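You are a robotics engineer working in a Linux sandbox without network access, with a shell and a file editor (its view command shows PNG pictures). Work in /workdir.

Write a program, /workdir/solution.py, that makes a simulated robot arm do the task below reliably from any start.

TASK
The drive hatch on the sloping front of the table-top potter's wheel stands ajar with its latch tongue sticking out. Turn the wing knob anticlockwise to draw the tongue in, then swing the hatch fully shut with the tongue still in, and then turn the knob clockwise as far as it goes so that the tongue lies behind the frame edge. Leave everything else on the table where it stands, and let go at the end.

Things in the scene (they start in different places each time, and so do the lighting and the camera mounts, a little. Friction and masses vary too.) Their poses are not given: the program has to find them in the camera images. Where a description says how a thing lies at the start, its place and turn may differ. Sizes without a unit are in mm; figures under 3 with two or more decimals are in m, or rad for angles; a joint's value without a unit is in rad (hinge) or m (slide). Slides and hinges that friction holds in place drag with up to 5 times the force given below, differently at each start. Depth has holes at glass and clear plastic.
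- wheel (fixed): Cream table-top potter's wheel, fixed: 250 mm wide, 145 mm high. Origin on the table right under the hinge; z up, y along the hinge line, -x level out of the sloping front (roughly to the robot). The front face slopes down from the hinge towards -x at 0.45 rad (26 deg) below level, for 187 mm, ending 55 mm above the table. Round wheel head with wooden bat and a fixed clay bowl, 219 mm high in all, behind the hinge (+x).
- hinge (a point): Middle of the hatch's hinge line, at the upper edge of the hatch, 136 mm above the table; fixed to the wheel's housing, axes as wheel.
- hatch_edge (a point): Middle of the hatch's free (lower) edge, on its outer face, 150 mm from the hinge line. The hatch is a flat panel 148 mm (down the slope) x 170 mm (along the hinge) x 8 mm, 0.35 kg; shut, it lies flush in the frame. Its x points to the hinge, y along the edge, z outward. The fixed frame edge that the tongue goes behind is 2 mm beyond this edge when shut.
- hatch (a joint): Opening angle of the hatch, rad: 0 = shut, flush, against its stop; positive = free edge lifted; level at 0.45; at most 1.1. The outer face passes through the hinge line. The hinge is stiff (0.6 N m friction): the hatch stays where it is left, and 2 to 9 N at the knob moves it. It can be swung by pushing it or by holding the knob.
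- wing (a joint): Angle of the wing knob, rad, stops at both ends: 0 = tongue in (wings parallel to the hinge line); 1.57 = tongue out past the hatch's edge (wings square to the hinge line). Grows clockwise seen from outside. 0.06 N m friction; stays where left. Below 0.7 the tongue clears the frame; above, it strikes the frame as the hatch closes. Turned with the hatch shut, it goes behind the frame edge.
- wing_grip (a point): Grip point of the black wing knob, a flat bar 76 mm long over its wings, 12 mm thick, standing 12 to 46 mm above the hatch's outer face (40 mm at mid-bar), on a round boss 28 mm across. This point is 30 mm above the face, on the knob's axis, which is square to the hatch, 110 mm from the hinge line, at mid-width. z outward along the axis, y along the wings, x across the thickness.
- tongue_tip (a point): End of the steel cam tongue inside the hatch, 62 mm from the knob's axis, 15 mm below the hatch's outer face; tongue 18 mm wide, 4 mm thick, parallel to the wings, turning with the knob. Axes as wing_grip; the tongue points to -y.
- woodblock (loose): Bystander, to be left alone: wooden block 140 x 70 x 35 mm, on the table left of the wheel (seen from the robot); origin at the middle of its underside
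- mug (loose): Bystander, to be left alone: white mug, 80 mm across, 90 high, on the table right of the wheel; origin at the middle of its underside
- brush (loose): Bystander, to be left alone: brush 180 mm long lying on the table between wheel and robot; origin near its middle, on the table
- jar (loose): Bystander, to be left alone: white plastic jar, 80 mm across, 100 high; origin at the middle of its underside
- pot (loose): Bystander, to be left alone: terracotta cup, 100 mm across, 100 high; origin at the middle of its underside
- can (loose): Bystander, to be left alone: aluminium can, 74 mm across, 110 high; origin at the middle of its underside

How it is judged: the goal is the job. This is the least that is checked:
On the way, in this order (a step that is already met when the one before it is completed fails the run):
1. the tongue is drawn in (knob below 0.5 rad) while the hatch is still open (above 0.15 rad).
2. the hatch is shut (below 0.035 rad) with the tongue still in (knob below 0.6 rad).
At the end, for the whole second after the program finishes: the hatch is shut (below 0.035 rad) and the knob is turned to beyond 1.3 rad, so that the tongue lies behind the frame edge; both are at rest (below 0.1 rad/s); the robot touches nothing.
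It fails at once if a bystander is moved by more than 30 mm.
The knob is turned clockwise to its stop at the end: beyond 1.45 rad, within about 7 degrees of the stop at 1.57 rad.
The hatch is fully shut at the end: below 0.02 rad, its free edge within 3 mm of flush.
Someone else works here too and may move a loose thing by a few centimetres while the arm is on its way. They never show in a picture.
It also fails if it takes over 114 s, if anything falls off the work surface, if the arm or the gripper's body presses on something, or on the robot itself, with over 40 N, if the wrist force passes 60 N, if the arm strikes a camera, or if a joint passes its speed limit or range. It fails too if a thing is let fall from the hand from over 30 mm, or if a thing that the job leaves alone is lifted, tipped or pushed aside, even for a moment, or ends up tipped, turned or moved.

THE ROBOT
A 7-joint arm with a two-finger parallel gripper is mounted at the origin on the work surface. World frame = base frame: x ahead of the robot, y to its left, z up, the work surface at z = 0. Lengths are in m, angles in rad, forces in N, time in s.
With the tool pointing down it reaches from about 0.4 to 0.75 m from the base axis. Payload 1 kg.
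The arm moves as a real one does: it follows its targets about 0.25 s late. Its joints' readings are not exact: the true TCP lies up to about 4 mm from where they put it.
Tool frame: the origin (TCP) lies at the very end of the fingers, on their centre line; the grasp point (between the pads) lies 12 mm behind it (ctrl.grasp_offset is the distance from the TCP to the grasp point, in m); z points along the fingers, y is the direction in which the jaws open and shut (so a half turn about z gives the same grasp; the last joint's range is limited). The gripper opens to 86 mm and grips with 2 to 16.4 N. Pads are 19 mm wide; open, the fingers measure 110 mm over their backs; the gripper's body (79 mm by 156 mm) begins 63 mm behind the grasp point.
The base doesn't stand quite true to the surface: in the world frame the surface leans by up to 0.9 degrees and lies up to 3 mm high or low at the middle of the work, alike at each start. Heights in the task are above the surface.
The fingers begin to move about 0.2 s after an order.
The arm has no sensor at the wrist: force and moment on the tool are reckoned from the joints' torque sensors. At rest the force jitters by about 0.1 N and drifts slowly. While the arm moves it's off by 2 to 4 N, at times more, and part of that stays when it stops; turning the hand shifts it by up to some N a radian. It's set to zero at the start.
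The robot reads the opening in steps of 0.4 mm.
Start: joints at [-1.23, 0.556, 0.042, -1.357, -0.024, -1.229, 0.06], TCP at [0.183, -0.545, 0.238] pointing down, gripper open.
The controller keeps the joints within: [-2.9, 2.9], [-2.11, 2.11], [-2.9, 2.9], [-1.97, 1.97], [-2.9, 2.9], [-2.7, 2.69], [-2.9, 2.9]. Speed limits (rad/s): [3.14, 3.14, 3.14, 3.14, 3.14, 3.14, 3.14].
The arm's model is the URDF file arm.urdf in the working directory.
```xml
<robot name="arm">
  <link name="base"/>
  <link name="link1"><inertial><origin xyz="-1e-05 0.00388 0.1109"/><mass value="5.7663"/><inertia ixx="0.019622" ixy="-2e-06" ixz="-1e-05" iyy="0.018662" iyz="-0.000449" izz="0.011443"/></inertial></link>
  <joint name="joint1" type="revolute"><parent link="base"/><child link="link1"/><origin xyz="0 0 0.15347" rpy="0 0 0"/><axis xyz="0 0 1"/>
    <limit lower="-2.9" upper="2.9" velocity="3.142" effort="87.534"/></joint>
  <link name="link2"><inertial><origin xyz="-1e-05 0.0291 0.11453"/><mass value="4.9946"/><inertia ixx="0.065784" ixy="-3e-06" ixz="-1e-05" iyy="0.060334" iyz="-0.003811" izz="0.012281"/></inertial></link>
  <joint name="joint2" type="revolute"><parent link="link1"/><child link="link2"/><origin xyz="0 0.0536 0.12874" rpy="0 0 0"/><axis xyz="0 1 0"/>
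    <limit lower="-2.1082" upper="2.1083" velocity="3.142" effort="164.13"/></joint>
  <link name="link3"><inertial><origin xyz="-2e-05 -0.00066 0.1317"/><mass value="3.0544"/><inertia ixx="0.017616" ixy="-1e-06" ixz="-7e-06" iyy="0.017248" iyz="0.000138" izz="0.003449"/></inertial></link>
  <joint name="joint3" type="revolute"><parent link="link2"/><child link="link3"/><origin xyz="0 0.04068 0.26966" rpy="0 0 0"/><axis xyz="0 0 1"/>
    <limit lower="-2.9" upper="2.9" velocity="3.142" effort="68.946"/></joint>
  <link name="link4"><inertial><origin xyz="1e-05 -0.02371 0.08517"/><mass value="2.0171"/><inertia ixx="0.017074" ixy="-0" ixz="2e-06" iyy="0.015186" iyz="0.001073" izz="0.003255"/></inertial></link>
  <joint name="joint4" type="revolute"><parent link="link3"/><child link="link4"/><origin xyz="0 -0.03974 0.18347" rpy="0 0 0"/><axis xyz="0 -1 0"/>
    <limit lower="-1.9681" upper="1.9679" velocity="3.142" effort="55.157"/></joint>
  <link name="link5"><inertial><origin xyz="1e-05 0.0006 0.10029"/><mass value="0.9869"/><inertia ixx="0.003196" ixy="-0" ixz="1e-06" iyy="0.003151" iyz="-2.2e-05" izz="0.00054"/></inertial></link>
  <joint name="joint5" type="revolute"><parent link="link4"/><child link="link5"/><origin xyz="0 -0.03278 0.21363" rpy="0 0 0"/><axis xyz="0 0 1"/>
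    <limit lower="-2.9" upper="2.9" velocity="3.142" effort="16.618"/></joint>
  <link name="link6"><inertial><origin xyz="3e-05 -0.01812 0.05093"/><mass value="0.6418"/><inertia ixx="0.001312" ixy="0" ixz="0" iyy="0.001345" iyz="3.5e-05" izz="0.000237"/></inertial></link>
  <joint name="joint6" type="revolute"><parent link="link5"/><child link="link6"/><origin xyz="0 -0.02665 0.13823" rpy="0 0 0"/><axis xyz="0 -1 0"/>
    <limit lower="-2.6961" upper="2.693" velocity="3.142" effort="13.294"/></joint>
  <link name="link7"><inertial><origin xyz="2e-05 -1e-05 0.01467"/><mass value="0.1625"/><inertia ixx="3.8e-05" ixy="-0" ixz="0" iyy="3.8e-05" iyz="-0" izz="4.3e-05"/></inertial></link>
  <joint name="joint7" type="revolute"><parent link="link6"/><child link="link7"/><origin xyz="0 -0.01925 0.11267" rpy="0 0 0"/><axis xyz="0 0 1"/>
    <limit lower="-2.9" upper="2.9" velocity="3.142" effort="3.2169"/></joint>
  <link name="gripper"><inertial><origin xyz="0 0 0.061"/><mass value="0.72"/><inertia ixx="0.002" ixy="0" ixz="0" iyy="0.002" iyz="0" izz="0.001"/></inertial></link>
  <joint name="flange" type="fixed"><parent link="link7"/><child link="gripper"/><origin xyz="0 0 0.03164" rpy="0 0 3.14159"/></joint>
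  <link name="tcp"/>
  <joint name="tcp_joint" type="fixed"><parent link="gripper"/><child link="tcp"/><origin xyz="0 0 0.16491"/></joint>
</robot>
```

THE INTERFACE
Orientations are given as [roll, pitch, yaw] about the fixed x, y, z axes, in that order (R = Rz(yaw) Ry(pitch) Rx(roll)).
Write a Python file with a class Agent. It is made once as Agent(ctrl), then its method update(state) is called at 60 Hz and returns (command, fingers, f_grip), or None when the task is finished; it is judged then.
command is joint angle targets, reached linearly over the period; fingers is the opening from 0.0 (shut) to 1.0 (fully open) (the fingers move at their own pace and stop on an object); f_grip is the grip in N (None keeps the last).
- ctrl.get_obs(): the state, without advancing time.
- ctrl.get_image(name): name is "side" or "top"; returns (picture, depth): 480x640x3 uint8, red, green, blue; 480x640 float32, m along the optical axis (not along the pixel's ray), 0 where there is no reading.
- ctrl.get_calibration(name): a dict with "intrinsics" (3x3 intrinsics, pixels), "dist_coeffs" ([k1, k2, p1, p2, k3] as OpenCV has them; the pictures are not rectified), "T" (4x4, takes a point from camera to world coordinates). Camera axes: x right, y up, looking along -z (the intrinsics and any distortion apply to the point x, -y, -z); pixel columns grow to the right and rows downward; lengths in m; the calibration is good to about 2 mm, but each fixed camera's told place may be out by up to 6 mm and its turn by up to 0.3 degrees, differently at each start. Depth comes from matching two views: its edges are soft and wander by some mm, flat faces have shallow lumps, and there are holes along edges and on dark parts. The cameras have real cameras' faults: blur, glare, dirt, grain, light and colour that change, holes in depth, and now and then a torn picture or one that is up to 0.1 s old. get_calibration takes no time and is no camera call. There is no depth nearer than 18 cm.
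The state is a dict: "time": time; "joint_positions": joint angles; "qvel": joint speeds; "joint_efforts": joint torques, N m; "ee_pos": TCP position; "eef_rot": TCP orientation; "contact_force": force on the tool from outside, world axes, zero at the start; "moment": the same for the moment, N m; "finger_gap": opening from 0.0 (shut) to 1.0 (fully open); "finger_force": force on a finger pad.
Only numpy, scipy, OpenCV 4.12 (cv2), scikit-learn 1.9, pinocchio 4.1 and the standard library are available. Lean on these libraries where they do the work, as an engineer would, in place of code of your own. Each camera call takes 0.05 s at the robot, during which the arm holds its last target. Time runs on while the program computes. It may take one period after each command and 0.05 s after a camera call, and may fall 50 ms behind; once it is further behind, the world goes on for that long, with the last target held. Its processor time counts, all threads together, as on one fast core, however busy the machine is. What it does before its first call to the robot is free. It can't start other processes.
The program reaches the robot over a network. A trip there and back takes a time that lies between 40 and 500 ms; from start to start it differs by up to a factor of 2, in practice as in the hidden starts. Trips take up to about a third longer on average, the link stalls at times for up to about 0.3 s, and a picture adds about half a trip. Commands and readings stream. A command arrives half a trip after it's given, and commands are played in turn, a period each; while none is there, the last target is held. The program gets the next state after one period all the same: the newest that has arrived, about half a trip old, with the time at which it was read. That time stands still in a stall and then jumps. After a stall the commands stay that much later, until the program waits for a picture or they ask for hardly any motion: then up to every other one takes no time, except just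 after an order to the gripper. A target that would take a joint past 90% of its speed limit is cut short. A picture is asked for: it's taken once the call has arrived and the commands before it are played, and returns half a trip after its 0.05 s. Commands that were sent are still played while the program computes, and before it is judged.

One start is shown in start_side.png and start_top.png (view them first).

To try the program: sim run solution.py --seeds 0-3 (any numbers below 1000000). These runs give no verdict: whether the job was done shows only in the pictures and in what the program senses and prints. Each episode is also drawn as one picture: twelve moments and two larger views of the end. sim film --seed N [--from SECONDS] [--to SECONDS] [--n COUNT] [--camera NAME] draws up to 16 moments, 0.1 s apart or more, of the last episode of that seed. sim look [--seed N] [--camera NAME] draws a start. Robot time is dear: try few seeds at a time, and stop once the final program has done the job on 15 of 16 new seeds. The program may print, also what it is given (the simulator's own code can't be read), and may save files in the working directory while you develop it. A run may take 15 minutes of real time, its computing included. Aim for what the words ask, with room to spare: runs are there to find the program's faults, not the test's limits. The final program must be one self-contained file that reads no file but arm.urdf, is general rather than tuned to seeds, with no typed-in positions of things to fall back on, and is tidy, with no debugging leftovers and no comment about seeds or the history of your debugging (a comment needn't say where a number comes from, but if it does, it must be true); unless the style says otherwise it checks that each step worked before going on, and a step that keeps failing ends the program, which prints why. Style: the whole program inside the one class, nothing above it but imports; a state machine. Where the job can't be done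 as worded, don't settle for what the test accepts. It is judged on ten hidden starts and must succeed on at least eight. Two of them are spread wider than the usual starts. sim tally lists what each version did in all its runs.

View /workdir/start_side.png

View /workdir/start_top.png

```bash
cd /workdir; ls -la; sim --help; sim run --help; sim look --help; sim film --help; nproc; python -V
```

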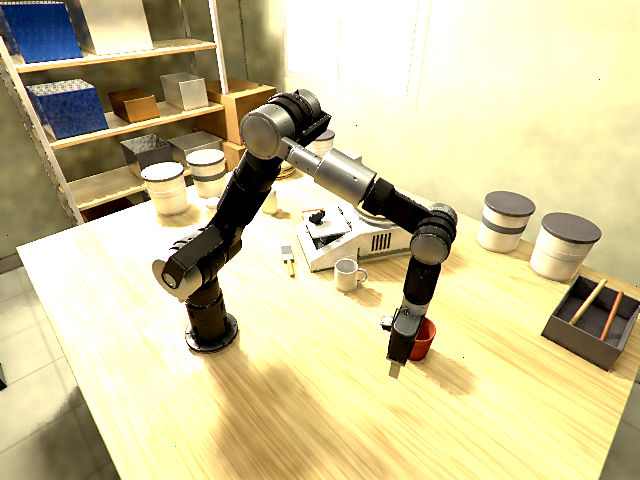

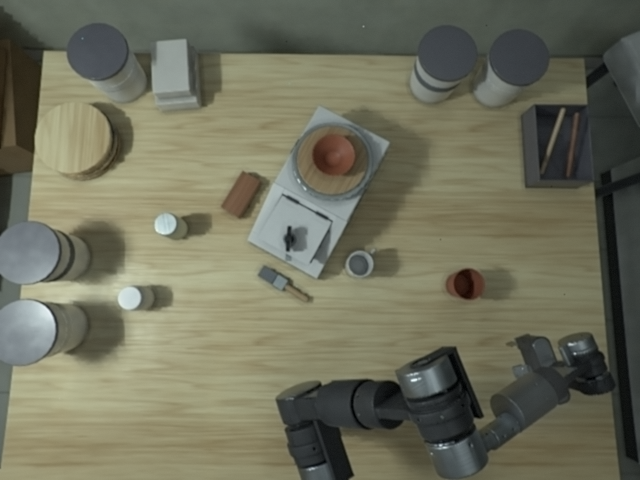

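```text
total 756
drwxr-xr-x  3 agent agent   4096 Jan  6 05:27 .
drwxr-xr-x 23 root  root    4096 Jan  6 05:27 ..
-rw-r--r--  1 agent agent   3485 Jan  1  1970 arm.urdf
drwxr-xr-x  2 agent agent   4096 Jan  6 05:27 pics
-rw-r--r--  1 agent agent 425828 Jan  1  1970 start_side.png
-rw-r--r--  1 agent agent 329153 Jan  1  1970 start_top.png
usage: sim [-h] {run,look,film,tally} ...

positional arguments:
  {run,look,film,tally}

options:
  -h, --help            show this help message and exit
usage: sim run [-h] [--seeds SEEDS] [--film] program

positional arguments:
  program

options:
  -h, --help     show this help message and exit
  --seeds SEEDS
  --film
usage: sim look [-h] [--seed SEED] [--camera CAMERA]

options:
  -h, --help       show this help message and exit
  --seed SEED
  --camera CAMERA
usage: sim film [-h] [--seed SEED] [--from START] [--to STOP] [--n N]
                [--camera CAMERA]

options:
  -h, --help       show this help message and exit
  --seed SEED
  --from START
  --to STOP
  --n N
  --camera CAMERA
4
Python 3.13.15
```

```bash
cd /workdir; mkdir -p data; cat > cap.py <<'E'
import numpy as np, pickle, time, os, glob
class Agent:
    def __init__(s, ctrl):
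        s.c=ctrl
    def update(s, st):
        d={'st':st}
        for n in ('top','side'):
            d[n+'_cal']=s.c.get_calibration(n)
            d[n]=[]
            for i in range(4):
                d[n].append(s.c.get_image(n)); print(n, s.c.get_obs()['time'])
        k=len(glob.glob('/workdir/data/c*.pkl'))
        pickle.dump(d,open('/workdir/data/c%d_%d.pkl'%(k,os.getpid()),'wb'))
        print(st, d['top_cal'], d['side_cal'], s.c.grasp_offset, k)
        return None
E
sim run cap.py --seeds 0-5; ls data pics
```

```text
seed 0: ran (7.18 s)
  peaks (forces smoothed over 0.04 s; joint_speed as a share of its limit): {'wrist_N': 0.21, 'joint_speed': 0.0}
  printed:
    top 0.5083
    top 1.2417
    top 1.9917
    top 2.7917
    side 3.45
    side 4.1083
    side 4.9917
    side 5.6667
    {'time': 0.0, 'joint_positions': array([-1.23085592,  0.55586603,  0.04342119, -1.36537097, -0.02176624,
           -1.22918549,  0.06032011]), 'qvel': array([-0.0067463 , -0.00202947, -0.00507429, -0.00081777,  0.00077938,
            0.00621982,  0.00055144]), 'joint_efforts': array([ 3.72604186e-01, -4.02594738e+01, -1.60251846e+00,  8.92533108e+00,
           -5.98181968e-01, -5.56956640e-02,  4.18168562e-03]), 'ee_pos': array([ 0.18258114, -0.54152428,  0.23550971]), 'eef_rot': array([-3.13963783,  0.00844575, -1.24680377]), 'contact_force': array([0., 0., 0.]), 'moment': array([-0.00229625, -0.0014853 , -0.00345393]), 'finger_force': 0.0, 'finger_gap': 0.9998480243161093} {'intrinsics': array([[426.16,   0.  , 319.5 ],
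           [  0.  , 426.16, 239.5 ],
           [  0.  ,   0.  ,   1.  ]]), 'dist_coeffs': array([-0.05,  0.06,  0.  ,  0.  ,  0.  ]), 'T': array([[-0.00727527,  0.9919162 , -0.12668594,  0.3602547 ],
           [-0.99988898, -0.00556851,  0.01382126,  0.00943593],
           [ 0.01300408,  0.12677243,  0.99184658,  1.35584763],
           [ 0.        ,  0.        ,  0.        ,  1.        ]])} {'intrinsics': array([[366.35,   0.  , 321.98],
           [  0.  , 366.46, 233.03],
           [  0.  ,   0.  ,   1.  ]]), 'dist_coeffs': array([-0.0326 ,  0.03686, -0.00016, -0.00024, -0.01284]), 'T': array([[ 0.71285935,  0.39343973, -0.58054865, -0.26070174],
           [-0.70123209,  0.4119795 , -0.58184745, -0.78733713],
           [ 0.01025224,  0.82187473,  0.569576  ,  0.89334551],
           [ 0.        ,  0.        ,  0.        ,  1.        ]])} 0.0115 3
seed 1: ran (5.08 s)
  peaks (forces smoothed over 0.04 s; joint_speed as a share of its limit): {'wrist_N': 0.21, 'joint_speed': 0.0}
  printed:
    top 0.3167
    top 0.8167
    top 1.2833
    top 1.7833
    side 2.2167
    side 2.675
    side 3.1667
    side 3.6417
    {'time': 0.0, 'joint_positions': array([-1.23084259,  0.55587826,  0.04340259, -1.36538424, -0.02176247,
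           -1.22915021,  0.06029375]), 'qvel': array([-0.00620467, -0.00065392,  0.00199235,  0.00238649,  0.00124432,
            0.00340833,  0.0016126 ]), 'joint_efforts': array([ 3.73186799e-01, -4.02551386e+01, -1.60043438e+00,  8.93049164e+00,
           -5.94320234e-01, -5.40306470e-02,  4.11380819e-03]), 'ee_pos': array([ 0.18258177, -0.54152725,  0.23549913]), 'eef_rot': array([-3.13964265,  0.00843602, -1.24678098]), 'contact_force': array([0., 0., 0.]), 'moment': array([ 0.00340837, -0.0077982 ,  0.00230718]), 'finger_force': 0.0, 'finger_gap': 0.9998480243161093} {'intrinsics': array([[426.16,   0.  , 319.5 ],
           [  0.  , 426.16, 239.5 ],
           [  0.  ,   0.  ,   1.  ]]), 'dist_coeffs': array([-0.05,  0.06,  0.  ,  0.  ,  0.  ]), 'T': array([[-0.01998293,  0.99065525, -0.13491794,  0.34289992],
           [-0.99977186, -0.01878136,  0.01017298,  0.02024747],
           [ 0.00754397,  0.13509044,  0.99080455,  1.37691086],
           [ 0.        ,  0.        ,  0.        ,  1.        ]])} {'intrinsics': array([[366.35,   0.  , 321.98],
           [  0.  , 366.46, 233.03],
           [  0.  ,   0.  ,   1.  ]]), 'dist_coeffs': array([-0.0326 ,  0.03686, -0.00016, -0.00024, -0.01284]), 'T': array([[ 0.69778185,  0.42505243, -0.57656823, -0.26103209],
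           [-0.71606227,  0.39273311, -0.57707497, -0.77284552],
           [-0.01884969,  0.8155312 ,  0.57840605,  0.90760308],
           [ 0.        ,  0.        ,  0.        ,  1.        ]])} 0.0115 1
seed 2: ran (6.34 s)
  peaks (forces smoothed over 0.04 s; joint_speed as a share of its limit): {'wrist_N': 0.21, 'joint_speed': 0.0}
  printed:
    top 0.4417
    top 1.075
    top 1.7
    top 2.25
    side 2.9417
    side 3.5583
    side 4.2167
    side 4.7333
    {'time': 0.0, 'joint_positions': array([-1.23082463,  0.55587871,  0.04341117, -1.36537221, -0.02177698,
           -1.22913951,  0.06030263]), 'qvel': array([-0.00073345,  0.0008239 ,  0.00021294, -0.00351805,  0.00078708,
            0.00151842,  0.00046765]), 'joint_efforts': array([ 3.72525978e-01, -4.02591178e+01, -1.60691366e+00,  8.92528379e+00,
           -5.96994296e-01, -5.54014408e-02, -5.07508782e-04]), 'ee_pos': array([ 0.18259508, -0.5415329 ,  0.23550294]), 'eef_rot': array([-3.13965054,  0.00841304, -1.24676003]), 'contact_force': array([0., 0., 0.]), 'moment': array([ 0.00085839,  0.00447826, -0.00243903]), 'finger_force': 0.0, 'finger_gap': 0.9998480243161093} {'intrinsics': array([[426.16,   0.  , 319.5 ],
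           [  0.  , 426.16, 239.5 ],
           [  0.  ,   0.  ,   1.  ]]), 'dist_coeffs': array([-0.05,  0.06,  0.  ,  0.  ,  0.  ]), 'T': array([[ 0.01471653,  0.99126532, -0.13105911,  0.35436645],
           [-0.99923524,  0.01932884,  0.03399028,  0.03726146],
           [ 0.03622661,  0.13045866,  0.99079169,  1.38194532],
           [ 0.        ,  0.        ,  0.        ,  1.        ]])} {'intrinsics': array([[366.35,   0.  , 321.98],
           [  0.  , 366.46, 233.03],
           [  0.  ,   0.  ,   1.  ]]), 'dist_coeffs': array([-0.0326 ,  0.03686, -0.00016, -0.00024, -0.01284]), 'T': array([[ 0.69755125,  0.41292331, -0.5855908 , -0.26460249],
           [-0.71642458,  0.41626151, -0.55987693, -0.7686675 ],
           [ 0.01257268,  0.8100745 ,  0.58619215,  0.92933992],
           [ 0.        ,  0.        ,  0.        ,  1.        ]])} 0.0115 2
seed 3: ran (4.63 s)
  peaks (forces smoothed over 0.04 s; joint_speed as a share of its limit): {'wrist_N': 0.21, 'joint_speed': 0.0}
  printed:
    top 0.3
    top 0.7
    top 1.1
    top 1.5167
    side 1.8917
    side 2.3
    side 2.7167
    side 3.2
    {'time': 0.0, 'joint_positions': array([-1.23083757,  0.55587631,  0.04339785, -1.36537373, -0.02174452,
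           -1.22915724,  0.06030684]), 'qvel': array([-2.66685111e-03,  1.55491486e-03, -2.73770523e-03, -2.65566373e-03,
           -1.00740246e-03, -1.65682666e-03, -1.53675575e-05]), 'joint_efforts': array([ 3.76927326e-01, -4.02572665e+01, -1.60465031e+00,  8.92132466e+00,
           -5.97107003e-01, -5.28851872e-02,  5.01858107e-03]), 'ee_pos': array([ 0.18258762, -0.54152682,  0.23550321]), 'eef_rot': array([-3.13962827,  0.00843161, -1.24679935]), 'contact_force': array([0., 0., 0.]), 'moment': array([-0.00226842, -0.00315352, -0.00482227]), 'finger_force': 0.0, 'finger_gap': 0.9998480243161093} {'intrinsics': array([[426.16,   0.  , 319.5 ],
           [  0.  , 426.16, 239.5 ],
           [  0.  ,   0.  ,   1.  ]]), 'dist_coeffs': array([-0.05,  0.06,  0.  ,  0.  ,  0.  ]), 'T': array([[ 0.02328898,  0.9944284 , -0.10280945,  0.36740305],
           [-0.99971838,  0.02363412,  0.00214003,  0.02047409],
           [ 0.00455792,  0.10273066,  0.99469877,  1.38295263],
           [ 0.        ,  0.        ,  0.        ,  1.        ]])} {'intrinsics': array([[366.35,   0.  , 321.98],
           [  0.  , 366.46, 233.03],
           [  0.  ,   0.  ,   1.  ]]), 'dist_coeffs': array([-0.0326 ,  0.03686, -0.00016, -0.00024, -0.01284]), 'T': array([[ 0.69865417,  0.39777374, -0.59469185, -0.28115076],
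           [-0.71529567,  0.40613067, -0.56869147, -0.76347559],
           [ 0.01531207,  0.82269917,  0.56827073,  0.89391719],
           [ 0.        ,  0.        ,  0.        ,  1.        ]])} 0.0115 0
seed 4: ran (7.21 s)
  peaks (forces smoothed over 0.04 s; joint_speed as a share of its limit): {'wrist_N': 0.21, 'joint_speed': 0.0}
  printed:
    top 0.4917
    top 1.2083
    top 1.9
    top 2.5917
    side 3.3083
    side 4.1417
    side 4.9
    side 5.6583
    {'time': 0.0, 'joint_positions': array([-1.23083944,  0.55587882,  0.0434074 , -1.36536303, -0.02175969,
           -1.22915815,  0.0602779 ]), 'qvel': array([-4.11328386e-03, -2.14029276e-03, -3.70719655e-03,  5.57706834e-05,
            4.13166840e-04, -1.45115561e-04, -2.49710483e-05]), 'joint_efforts': array([ 3.74081736e-01, -4.02626263e+01, -1.60623453e+00,  8.92607881e+00,
           -5.99079135e-01, -4.96942502e-02, -1.55770824e-03]), 'ee_pos': array([ 0.18258894, -0.54153213,  0.23550541]), 'eef_rot': array([-3.13963674,  0.0084235 , -1.24675927]), 'contact_force': array([0., 0., 0.]), 'moment': array([ 0.00895697, -0.00643327,  0.00961876]), 'finger_force': 0.0, 'finger_gap': 0.9998480243161093} {'intrinsics': array([[426.16,   0.  , 319.5 ],
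           [  0.  , 426.16, 239.5 ],
           [  0.  ,   0.  ,   1.  ]]), 'dist_coeffs': array([-0.05,  0.06,  0.  ,  0.  ,  0.  ]), 'T': array([[ 0.01187822,  0.99049966, -0.13700119,  0.34398083],
           [-0.99992812,  0.01154249, -0.00324478,  0.00718382],
           [-0.00163262,  0.13702988,  0.99056557,  1.38044051],
           [ 0.        ,  0.        ,  0.        ,  1.        ]])} {'intrinsics': array([[366.35,   0.  , 321.98],
           [  0.  , 366.46, 233.03],
           [  0.  ,   0.  ,   1.  ]]), 'dist_coeffs': array([-0.0326 ,  0.03686, -0.00016, -0.00024, -0.01284]), 'T': array([[ 0.73209645,  0.39834037, -0.55259365, -0.24529376],
           [-0.68119727,  0.43078162, -0.59194381, -0.79982252],
           [ 0.00225208,  0.80978525,  0.58672206,  0.92234031],
           [ 0.        ,  0.        ,  0.        ,  1.        ]])} 0.0115 4
seed 5: ran (6.82 s)
  peaks (forces smoothed over 0.04 s; joint_speed as a share of its limit): {'wrist_N': 0.21, 'joint_speed': 0.0}
  printed:
    top 0.55
    top 1.2667
    top 1.875
    top 2.5333
    side 3.1917
    side 3.8833
    side 4.5917
    side 5.2667
    {'time': 0.0, 'joint_positions': array([-1.23083656,  0.55586468,  0.04340394, -1.36539407, -0.02175715,
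           -1.22917491,  0.06027386]), 'qvel': array([-0.0048591 , -0.00377876, -0.00088042, -0.00087551,  0.00062524,
           -0.00407467, -0.00217246]), 'joint_efforts': array([ 3.75889933e-01, -4.02636792e+01, -1.60226126e+00,  8.91932920e+00,
           -5.99861430e-01, -5.64780784e-02,  5.95081149e-03]), 'ee_pos': array([ 0.18258299, -0.54151495,  0.23550343]), 'eef_rot': array([-3.13963858,  0.00845718, -1.24675544]), 'contact_force': array([0., 0., 0.]), 'moment': array([-0.00075697,  0.00202616,  0.00324796]), 'finger_force': 0.0, 'finger_gap': 0.9998480243161093} {'intrinsics': array([[426.16,   0.  , 319.5 ],
           [  0.  , 426.16, 239.5 ],
           [  0.  ,   0.  ,   1.  ]]), 'dist_coeffs': array([-0.05,  0.06,  0.  ,  0.  ,  0.  ]), 'T': array([[-0.01597743,  0.99233437, -0.12254475,  0.35278828],
           [-0.99950845, -0.01254489,  0.02873115,  0.03198798],
           [ 0.0269736 ,  0.12294357,  0.99204703,  1.36776754],
           [ 0.        ,  0.        ,  0.        ,  1.        ]])} {'intrinsics': array([[366.35,   0.  , 321.98],
           [  0.  , 366.46, 233.03],
           [  0.  ,   0.  ,   1.  ]]), 'dist_coeffs': array([-0.0326 ,  0.03686, -0.00016, -0.00024, -0.01284]), 'T': array([[ 0.6928568 ,  0.41833557, -0.58732002, -0.27796729],
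           [-0.72080653,  0.37958191, -0.57996166, -0.77609383],
           [-0.01968254,  0.82517448,  0.56453491,  0.91320712],
           [ 0.        ,  0.        ,  0.        ,  1.        ]])} 0.0115 5
6 run
data:
c0_907.pkl
c1_902.pkl
c2_905.pkl
c3_904.pkl
c4_2463.pkl
c5_2522.pkl

pics:
```

```bash
cd /workdir; cat > v.py <<'E'
import pickle,glob,cv2,numpy as np
def cloud(dep,cal):
    v,u=np.mgrid[:480,:640]
    n=cv2.undistortPoints(np.stack([u,v],-1).reshape(-1,1,2).astype(np.float64),cal['intrinsics'],cal['dist_coeffs']).reshape(480,640,2)
    p=np.stack([n[...,0]*dep,-n[...,1]*dep,-dep],-1)
    return p@cal['T'][:3,:3].T+cal['T'][:3,3]
if __name__=='__main__':
  for cam,(r0,r1,c0,c1),s in (('top',(90,320,200,430),2),('side',(130,300,250,420),2.7)):
    rows=[]
    for f in sorted(glob.glob('data/c*.pkl')):
        d=pickle.load(open(f,'rb'))
        im,dep=d[cam][0]
        P=cloud(dep,d[cam+'_cal'])
        h=cv2.applyColorMap(np.clip(P[...,2]/0.24*255,0,255).astype(np.uint8),cv2.COLORMAP_TURBO);h[dep==0]=0
        rows.append(np.hstack([cv2.resize(x[r0:r1,c0:c1],(460,460),interpolation=cv2.INTER_CUBIC) for x in (im[...,::-1],h)]))
    cv2.imwrite(f'pics/{cam}.png',np.vstack([np.hstack(rows[i:i+2]) for i in (0,2,4)]))
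E
python v.py
```

View /workdir/pics/top.png

View /workdir/pics/side.png

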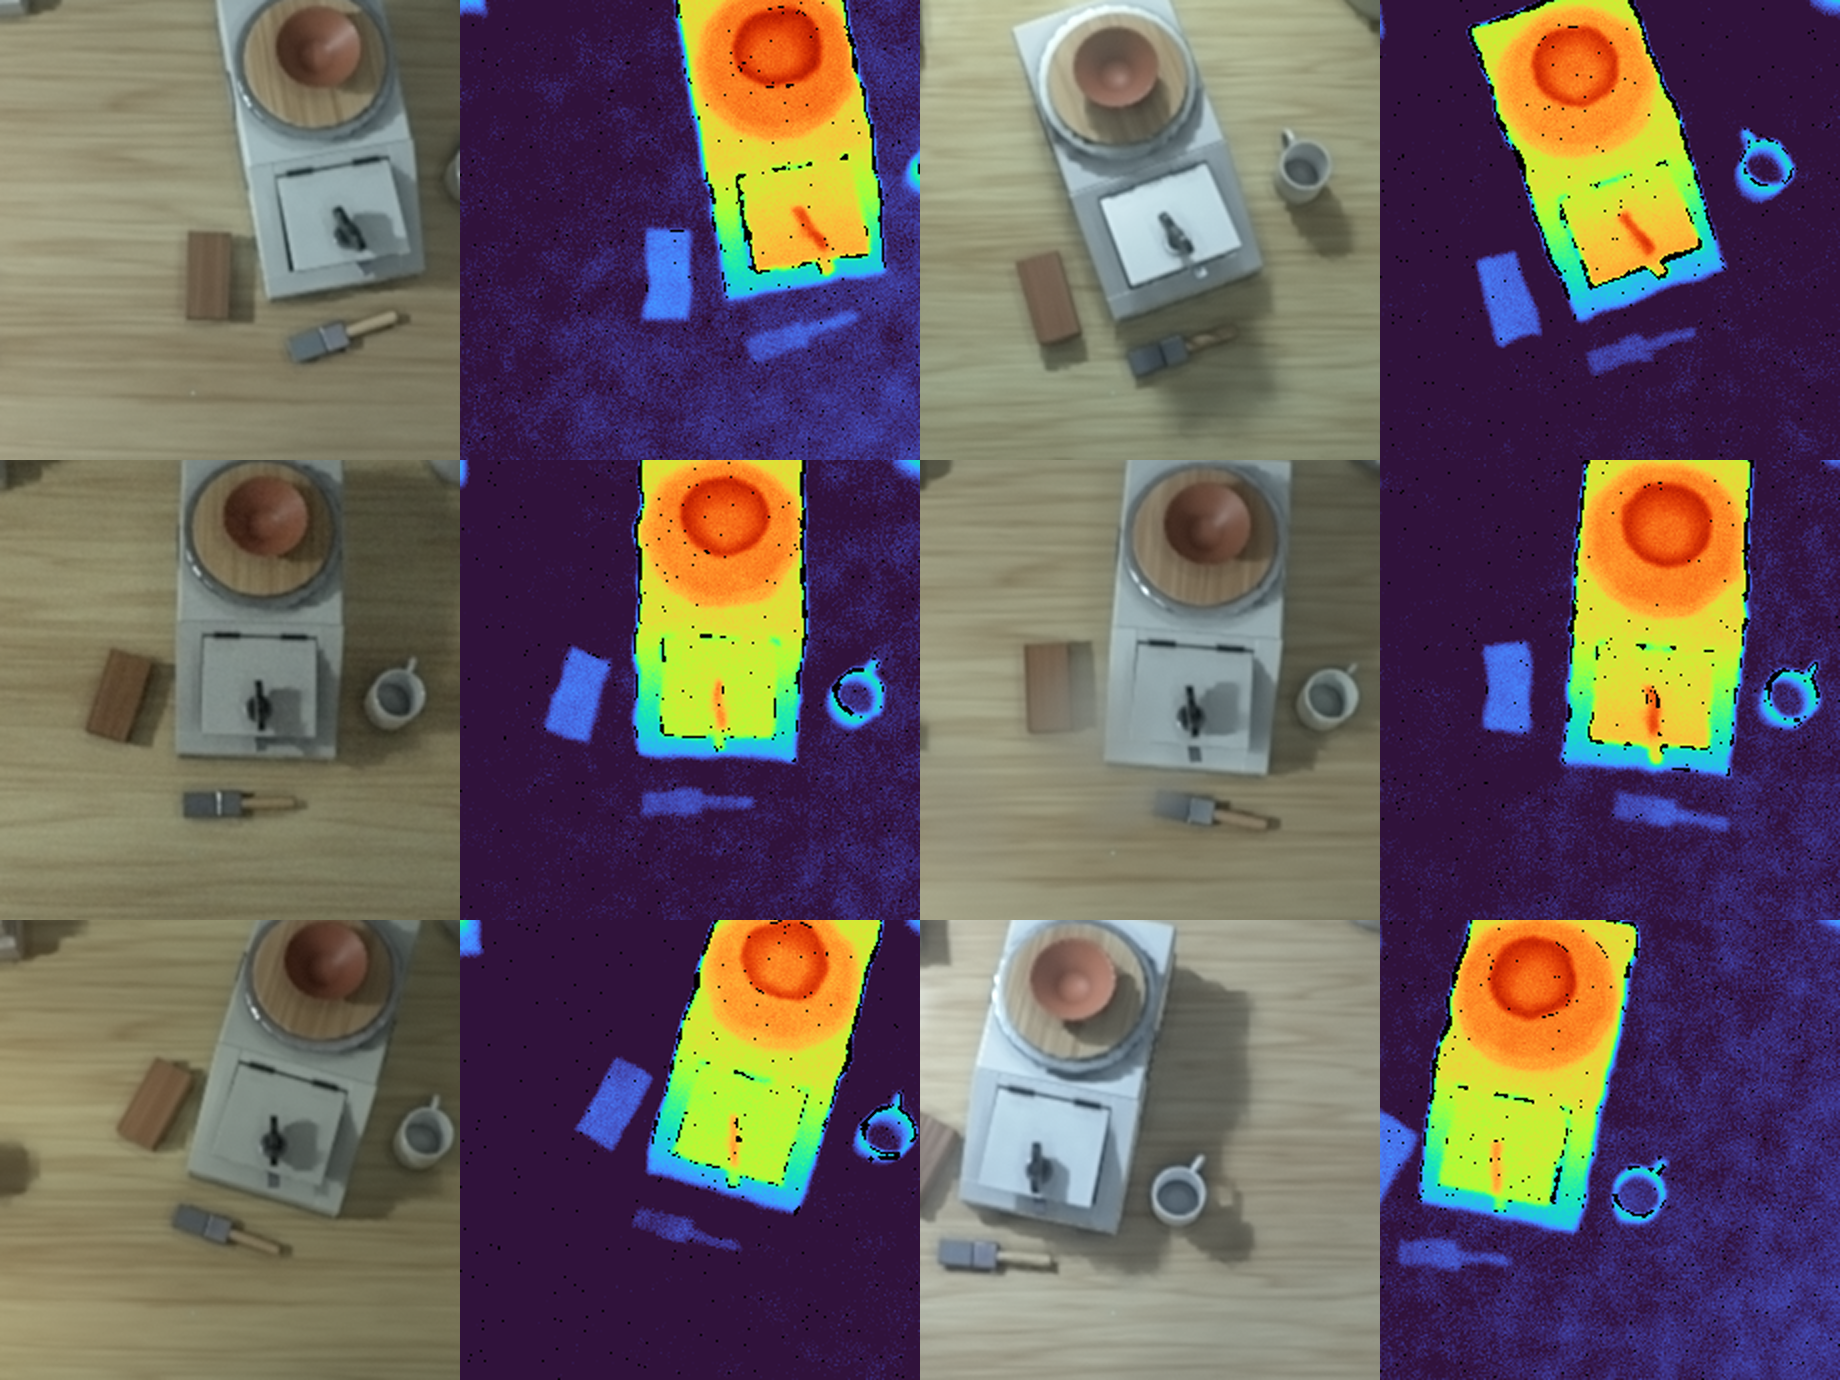

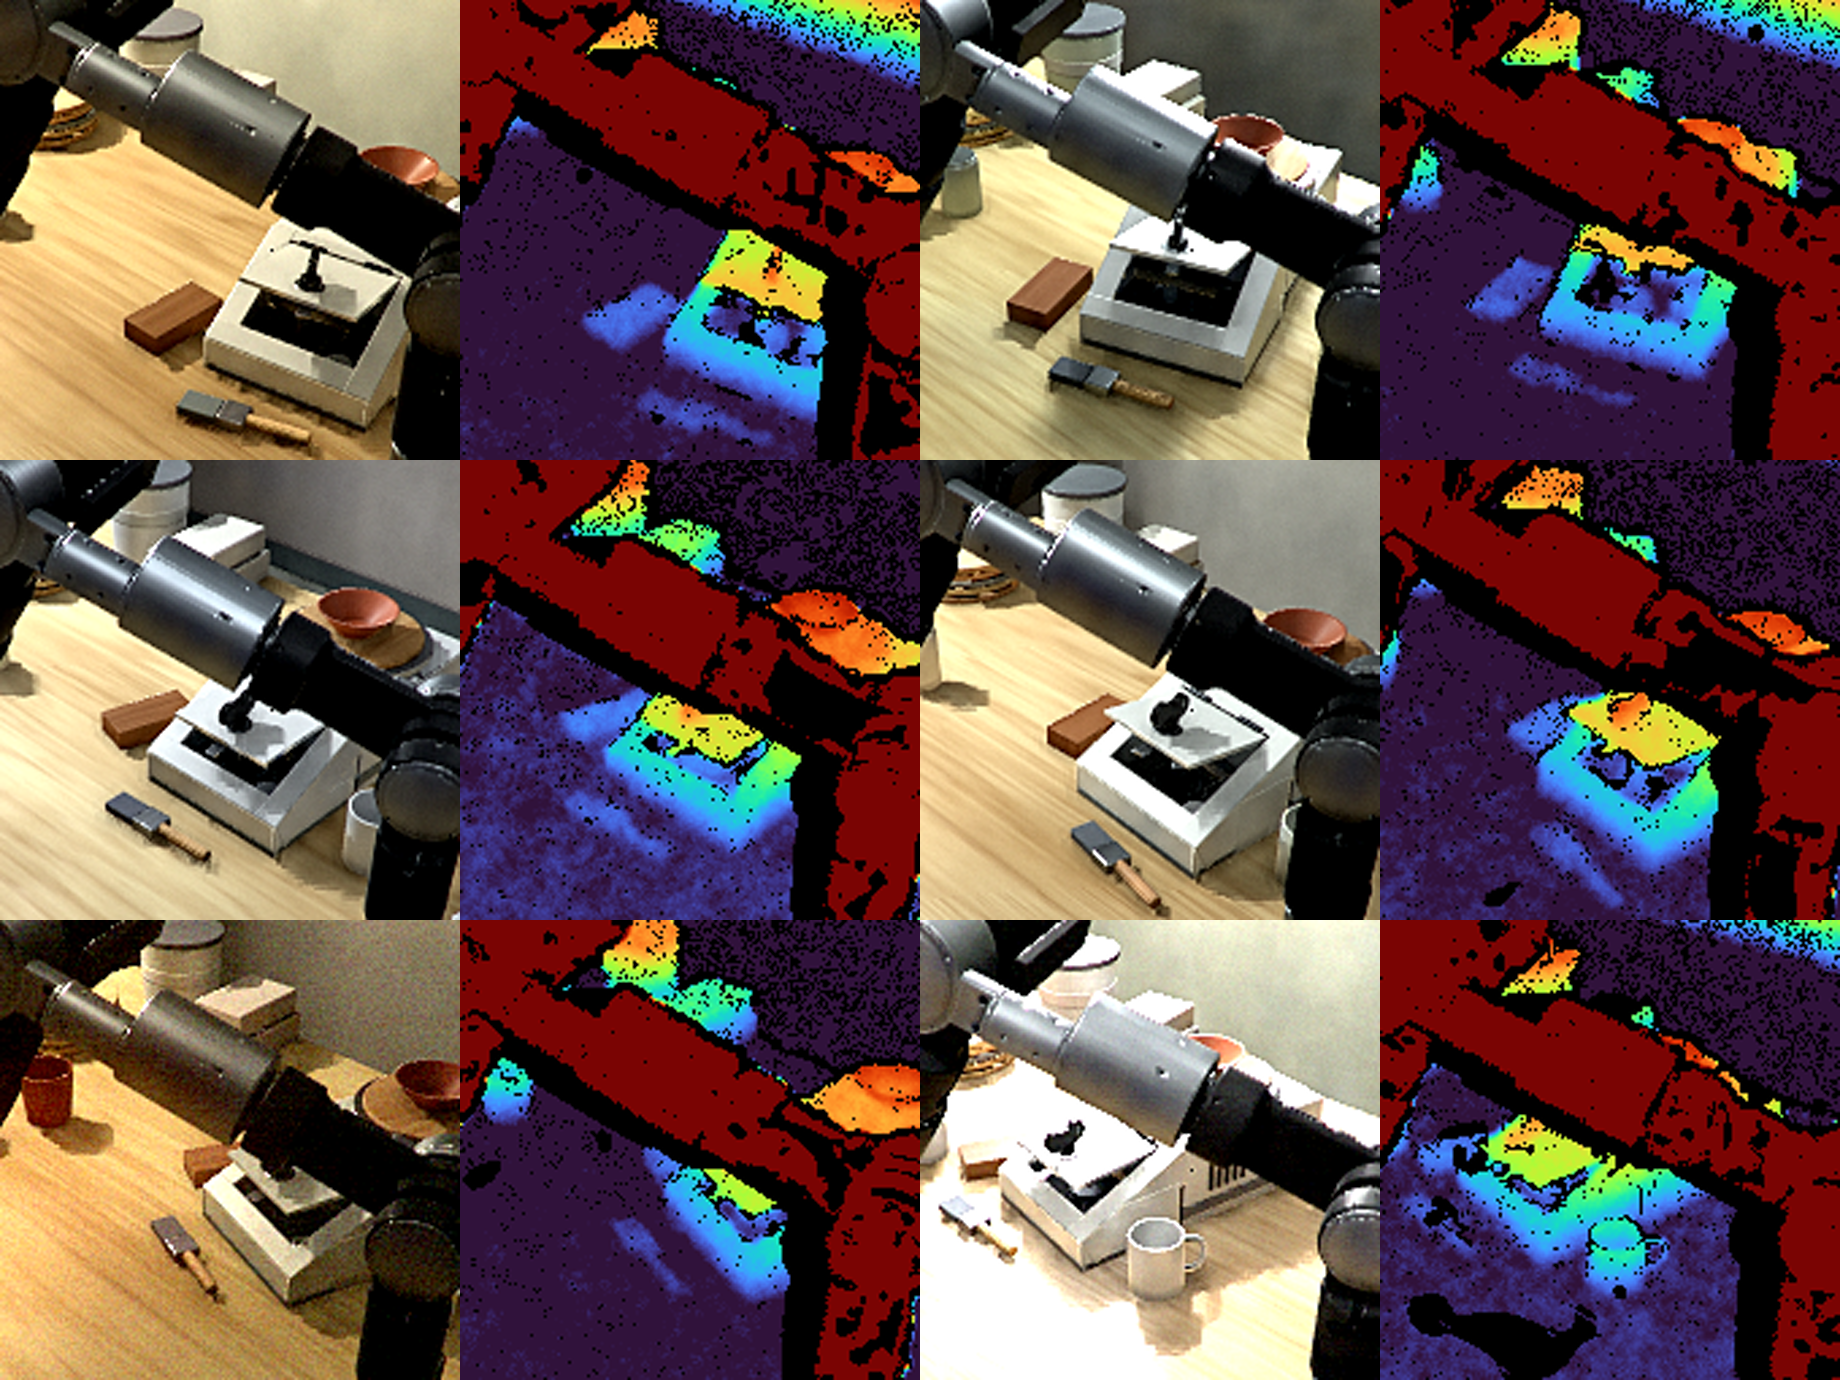

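```bash
cd /workdir; cat > v2.py <<'E'
import pickle,glob,cv2,numpy as np
from v import cloud
from scipy.optimize import least_squares
from scipy.interpolate import griddata
import warnings; warnings.simplefilter('ignore')
rows=[]
for f in sorted(glob.glob('data/c*.pkl')):
    d=pickle.load(open(f,'rb'))
    for cam in('side','top'):
        D=np.array([x[1] for x in d[cam]]);D[D==0]=np.nan
        dep=np.nanmedian(D,0)
        P=cloud(dep,d[cam+'_cal'])
        m=(abs(P[...,2])<0.025)&(P[...,0]>0.15)&(P[...,0]<0.9)&(abs(P[...,1])<0.5)
        Q=P[m][::5]
        r=least_squares(lambda p:p[0]+p[1]*(Q[:,0]-.55)+p[2]*Q[:,1]-Q[:,2],[0,0,0],loss='cauchy',f_scale=.002)
        print(f,cam,r.x.round(4),'res',np.median(abs(r.fun)).round(4),'temporal',np.nanmedian(np.nanstd(D,0)[m]).round(4))
    H=P[...,2]-(r.x[0]+r.x[1]*(P[...,0]-.55)+r.x[2]*P[...,1])
    mask=((H>0.045)&(H<0.26)&(P[...,0]>.3)).astype(np.uint8)
    mask=cv2.morphologyEx(mask,cv2.MORPH_CLOSE,np.ones((3,3)))
    n,l,st,_=cv2.connectedComponentsWithStats(mask);k=1+st[1:,4].argmax()
    pts=P[(l==k)&np.isfinite(H)]
    rc=cv2.minAreaRect(pts[:,:2].astype(np.float32));print(rc)
    a=np.radians(rc[2])+(np.pi/2 if rc[1][0]<rc[1][1] else 0);a=(a+np.pi/2)%np.pi-np.pi/2
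    R=np.array([[np.cos(a),-np.sin(a)],[np.sin(a),np.cos(a)]])
    ok=np.isfinite(H)&(np.linalg.norm(P[...,:2]-rc[0],axis=-1)<.36)
    L=(P[ok][:,:2]-rc[0])@R
    img=np.full((300,600,3),255,np.uint8)
    for sel,col in((abs(L[:,1])<.006,(0,0,255)),((abs(L[:,1])>.1)&(abs(L[:,1])<.112),(255,0,0)),((abs(L[:,1])>.04)&(abs(L[:,1])<.05),(0,150,0))):
        for x,h in zip(L[sel,0],H[ok][sel]): cv2.circle(img,(int(300+x*1000),int(280-h*1000)),1,col,-1)
    for h in (0,55,136,145,219): cv2.line(img,(0,280-h),(600,280-h),(180,180,180))
    im=np.median([x[0] for x in d['top']],0).astype(np.uint8)
    vv,uu=np.nonzero(l==k); 
    cen=np.array(rc[0])+R@[-.12,0]; i=np.nanargmin(np.linalg.norm(P[...,:2]-cen,axis=-1)); v,u=divmod(i,640)
    c1=cv2.resize(im[v-50:v+50,u-50:u+50,::-1],(300,300),interpolation=cv2.INTER_CUBIC)
    rows.append(np.hstack([img,c1]))
cv2.imwrite('pics/a.png',np.vstack([np.hstack(rows[i:i+2]) for i in (0,2,4)]))
E
python v2.py
```

View /workdir/pics/a.png

```text
data/c0_907.pkl side [-0.0028 -0.0047 -0.0167] res 0.0016 temporal 0.0032
data/c0_907.pkl top [ 0.0049 -0.0071 -0.0149] res 0.0015 temporal 0.0024
((0.792229175567627, -0.10812735557556152), (0.5257318019866943, 0.28057926893234253), 10.722975730895996)
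data/c1_902.pkl side [-0.0062 -0.0091 -0.0114] res 0.0018 temporal 0.0032
data/c1_902.pkl top [-0.0034 -0.008  -0.0064] res 0.0015 temporal 0.0024
((0.7826695442199707, 0.03491862118244171), (0.5233663320541382, 0.27766847610473633), 18.933794021606445)
data/c2_905.pkl side [ 0.0066 -0.0023 -0.0087] res 0.0016 temporal 0.0032
data/c2_905.pkl top [-0.0005 -0.0042 -0.0113] res 0.0015 temporal 0.0024
((0.7988420724868774, -0.03820151090621948), (0.5300701260566711, 0.28144165873527527), 0.664011538028717)
data/c3_904.pkl side [ 0.0001 -0.0118 -0.0095] res 0.0015 temporal 0.0031
data/c3_904.pkl top [ 0.0007 -0.0075 -0.0097] res 0.0015 temporal 0.0023
((0.7744734287261963, -0.07491831481456757), (0.27944764494895935, 0.5236068964004517), 86.23828887939453)
data/c4_2463.pkl side [-0.0044 -0.0093 -0.0087] res 0.0015 temporal 0.0033
data/c4_2463.pkl top [-0.0066 -0.0094 -0.0113] res 0.0016 temporal 0.0024
((0.8306821584701538, -0.09090593457221985), (0.2812911868095398, 0.5276906490325928), 74.4655532836914)
data/c5_2522.pkl side [ 0.0049 -0.0048 -0.0084] res 0.0016 temporal 0.0029
data/c5_2522.pkl top [ 0.0046 -0.0073 -0.0107] res 0.0015 temporal 0.0023
((0.7792995572090149, 0.1408694088459015), (0.2811431288719177, 0.5176562666893005), 78.40579986572266)
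```

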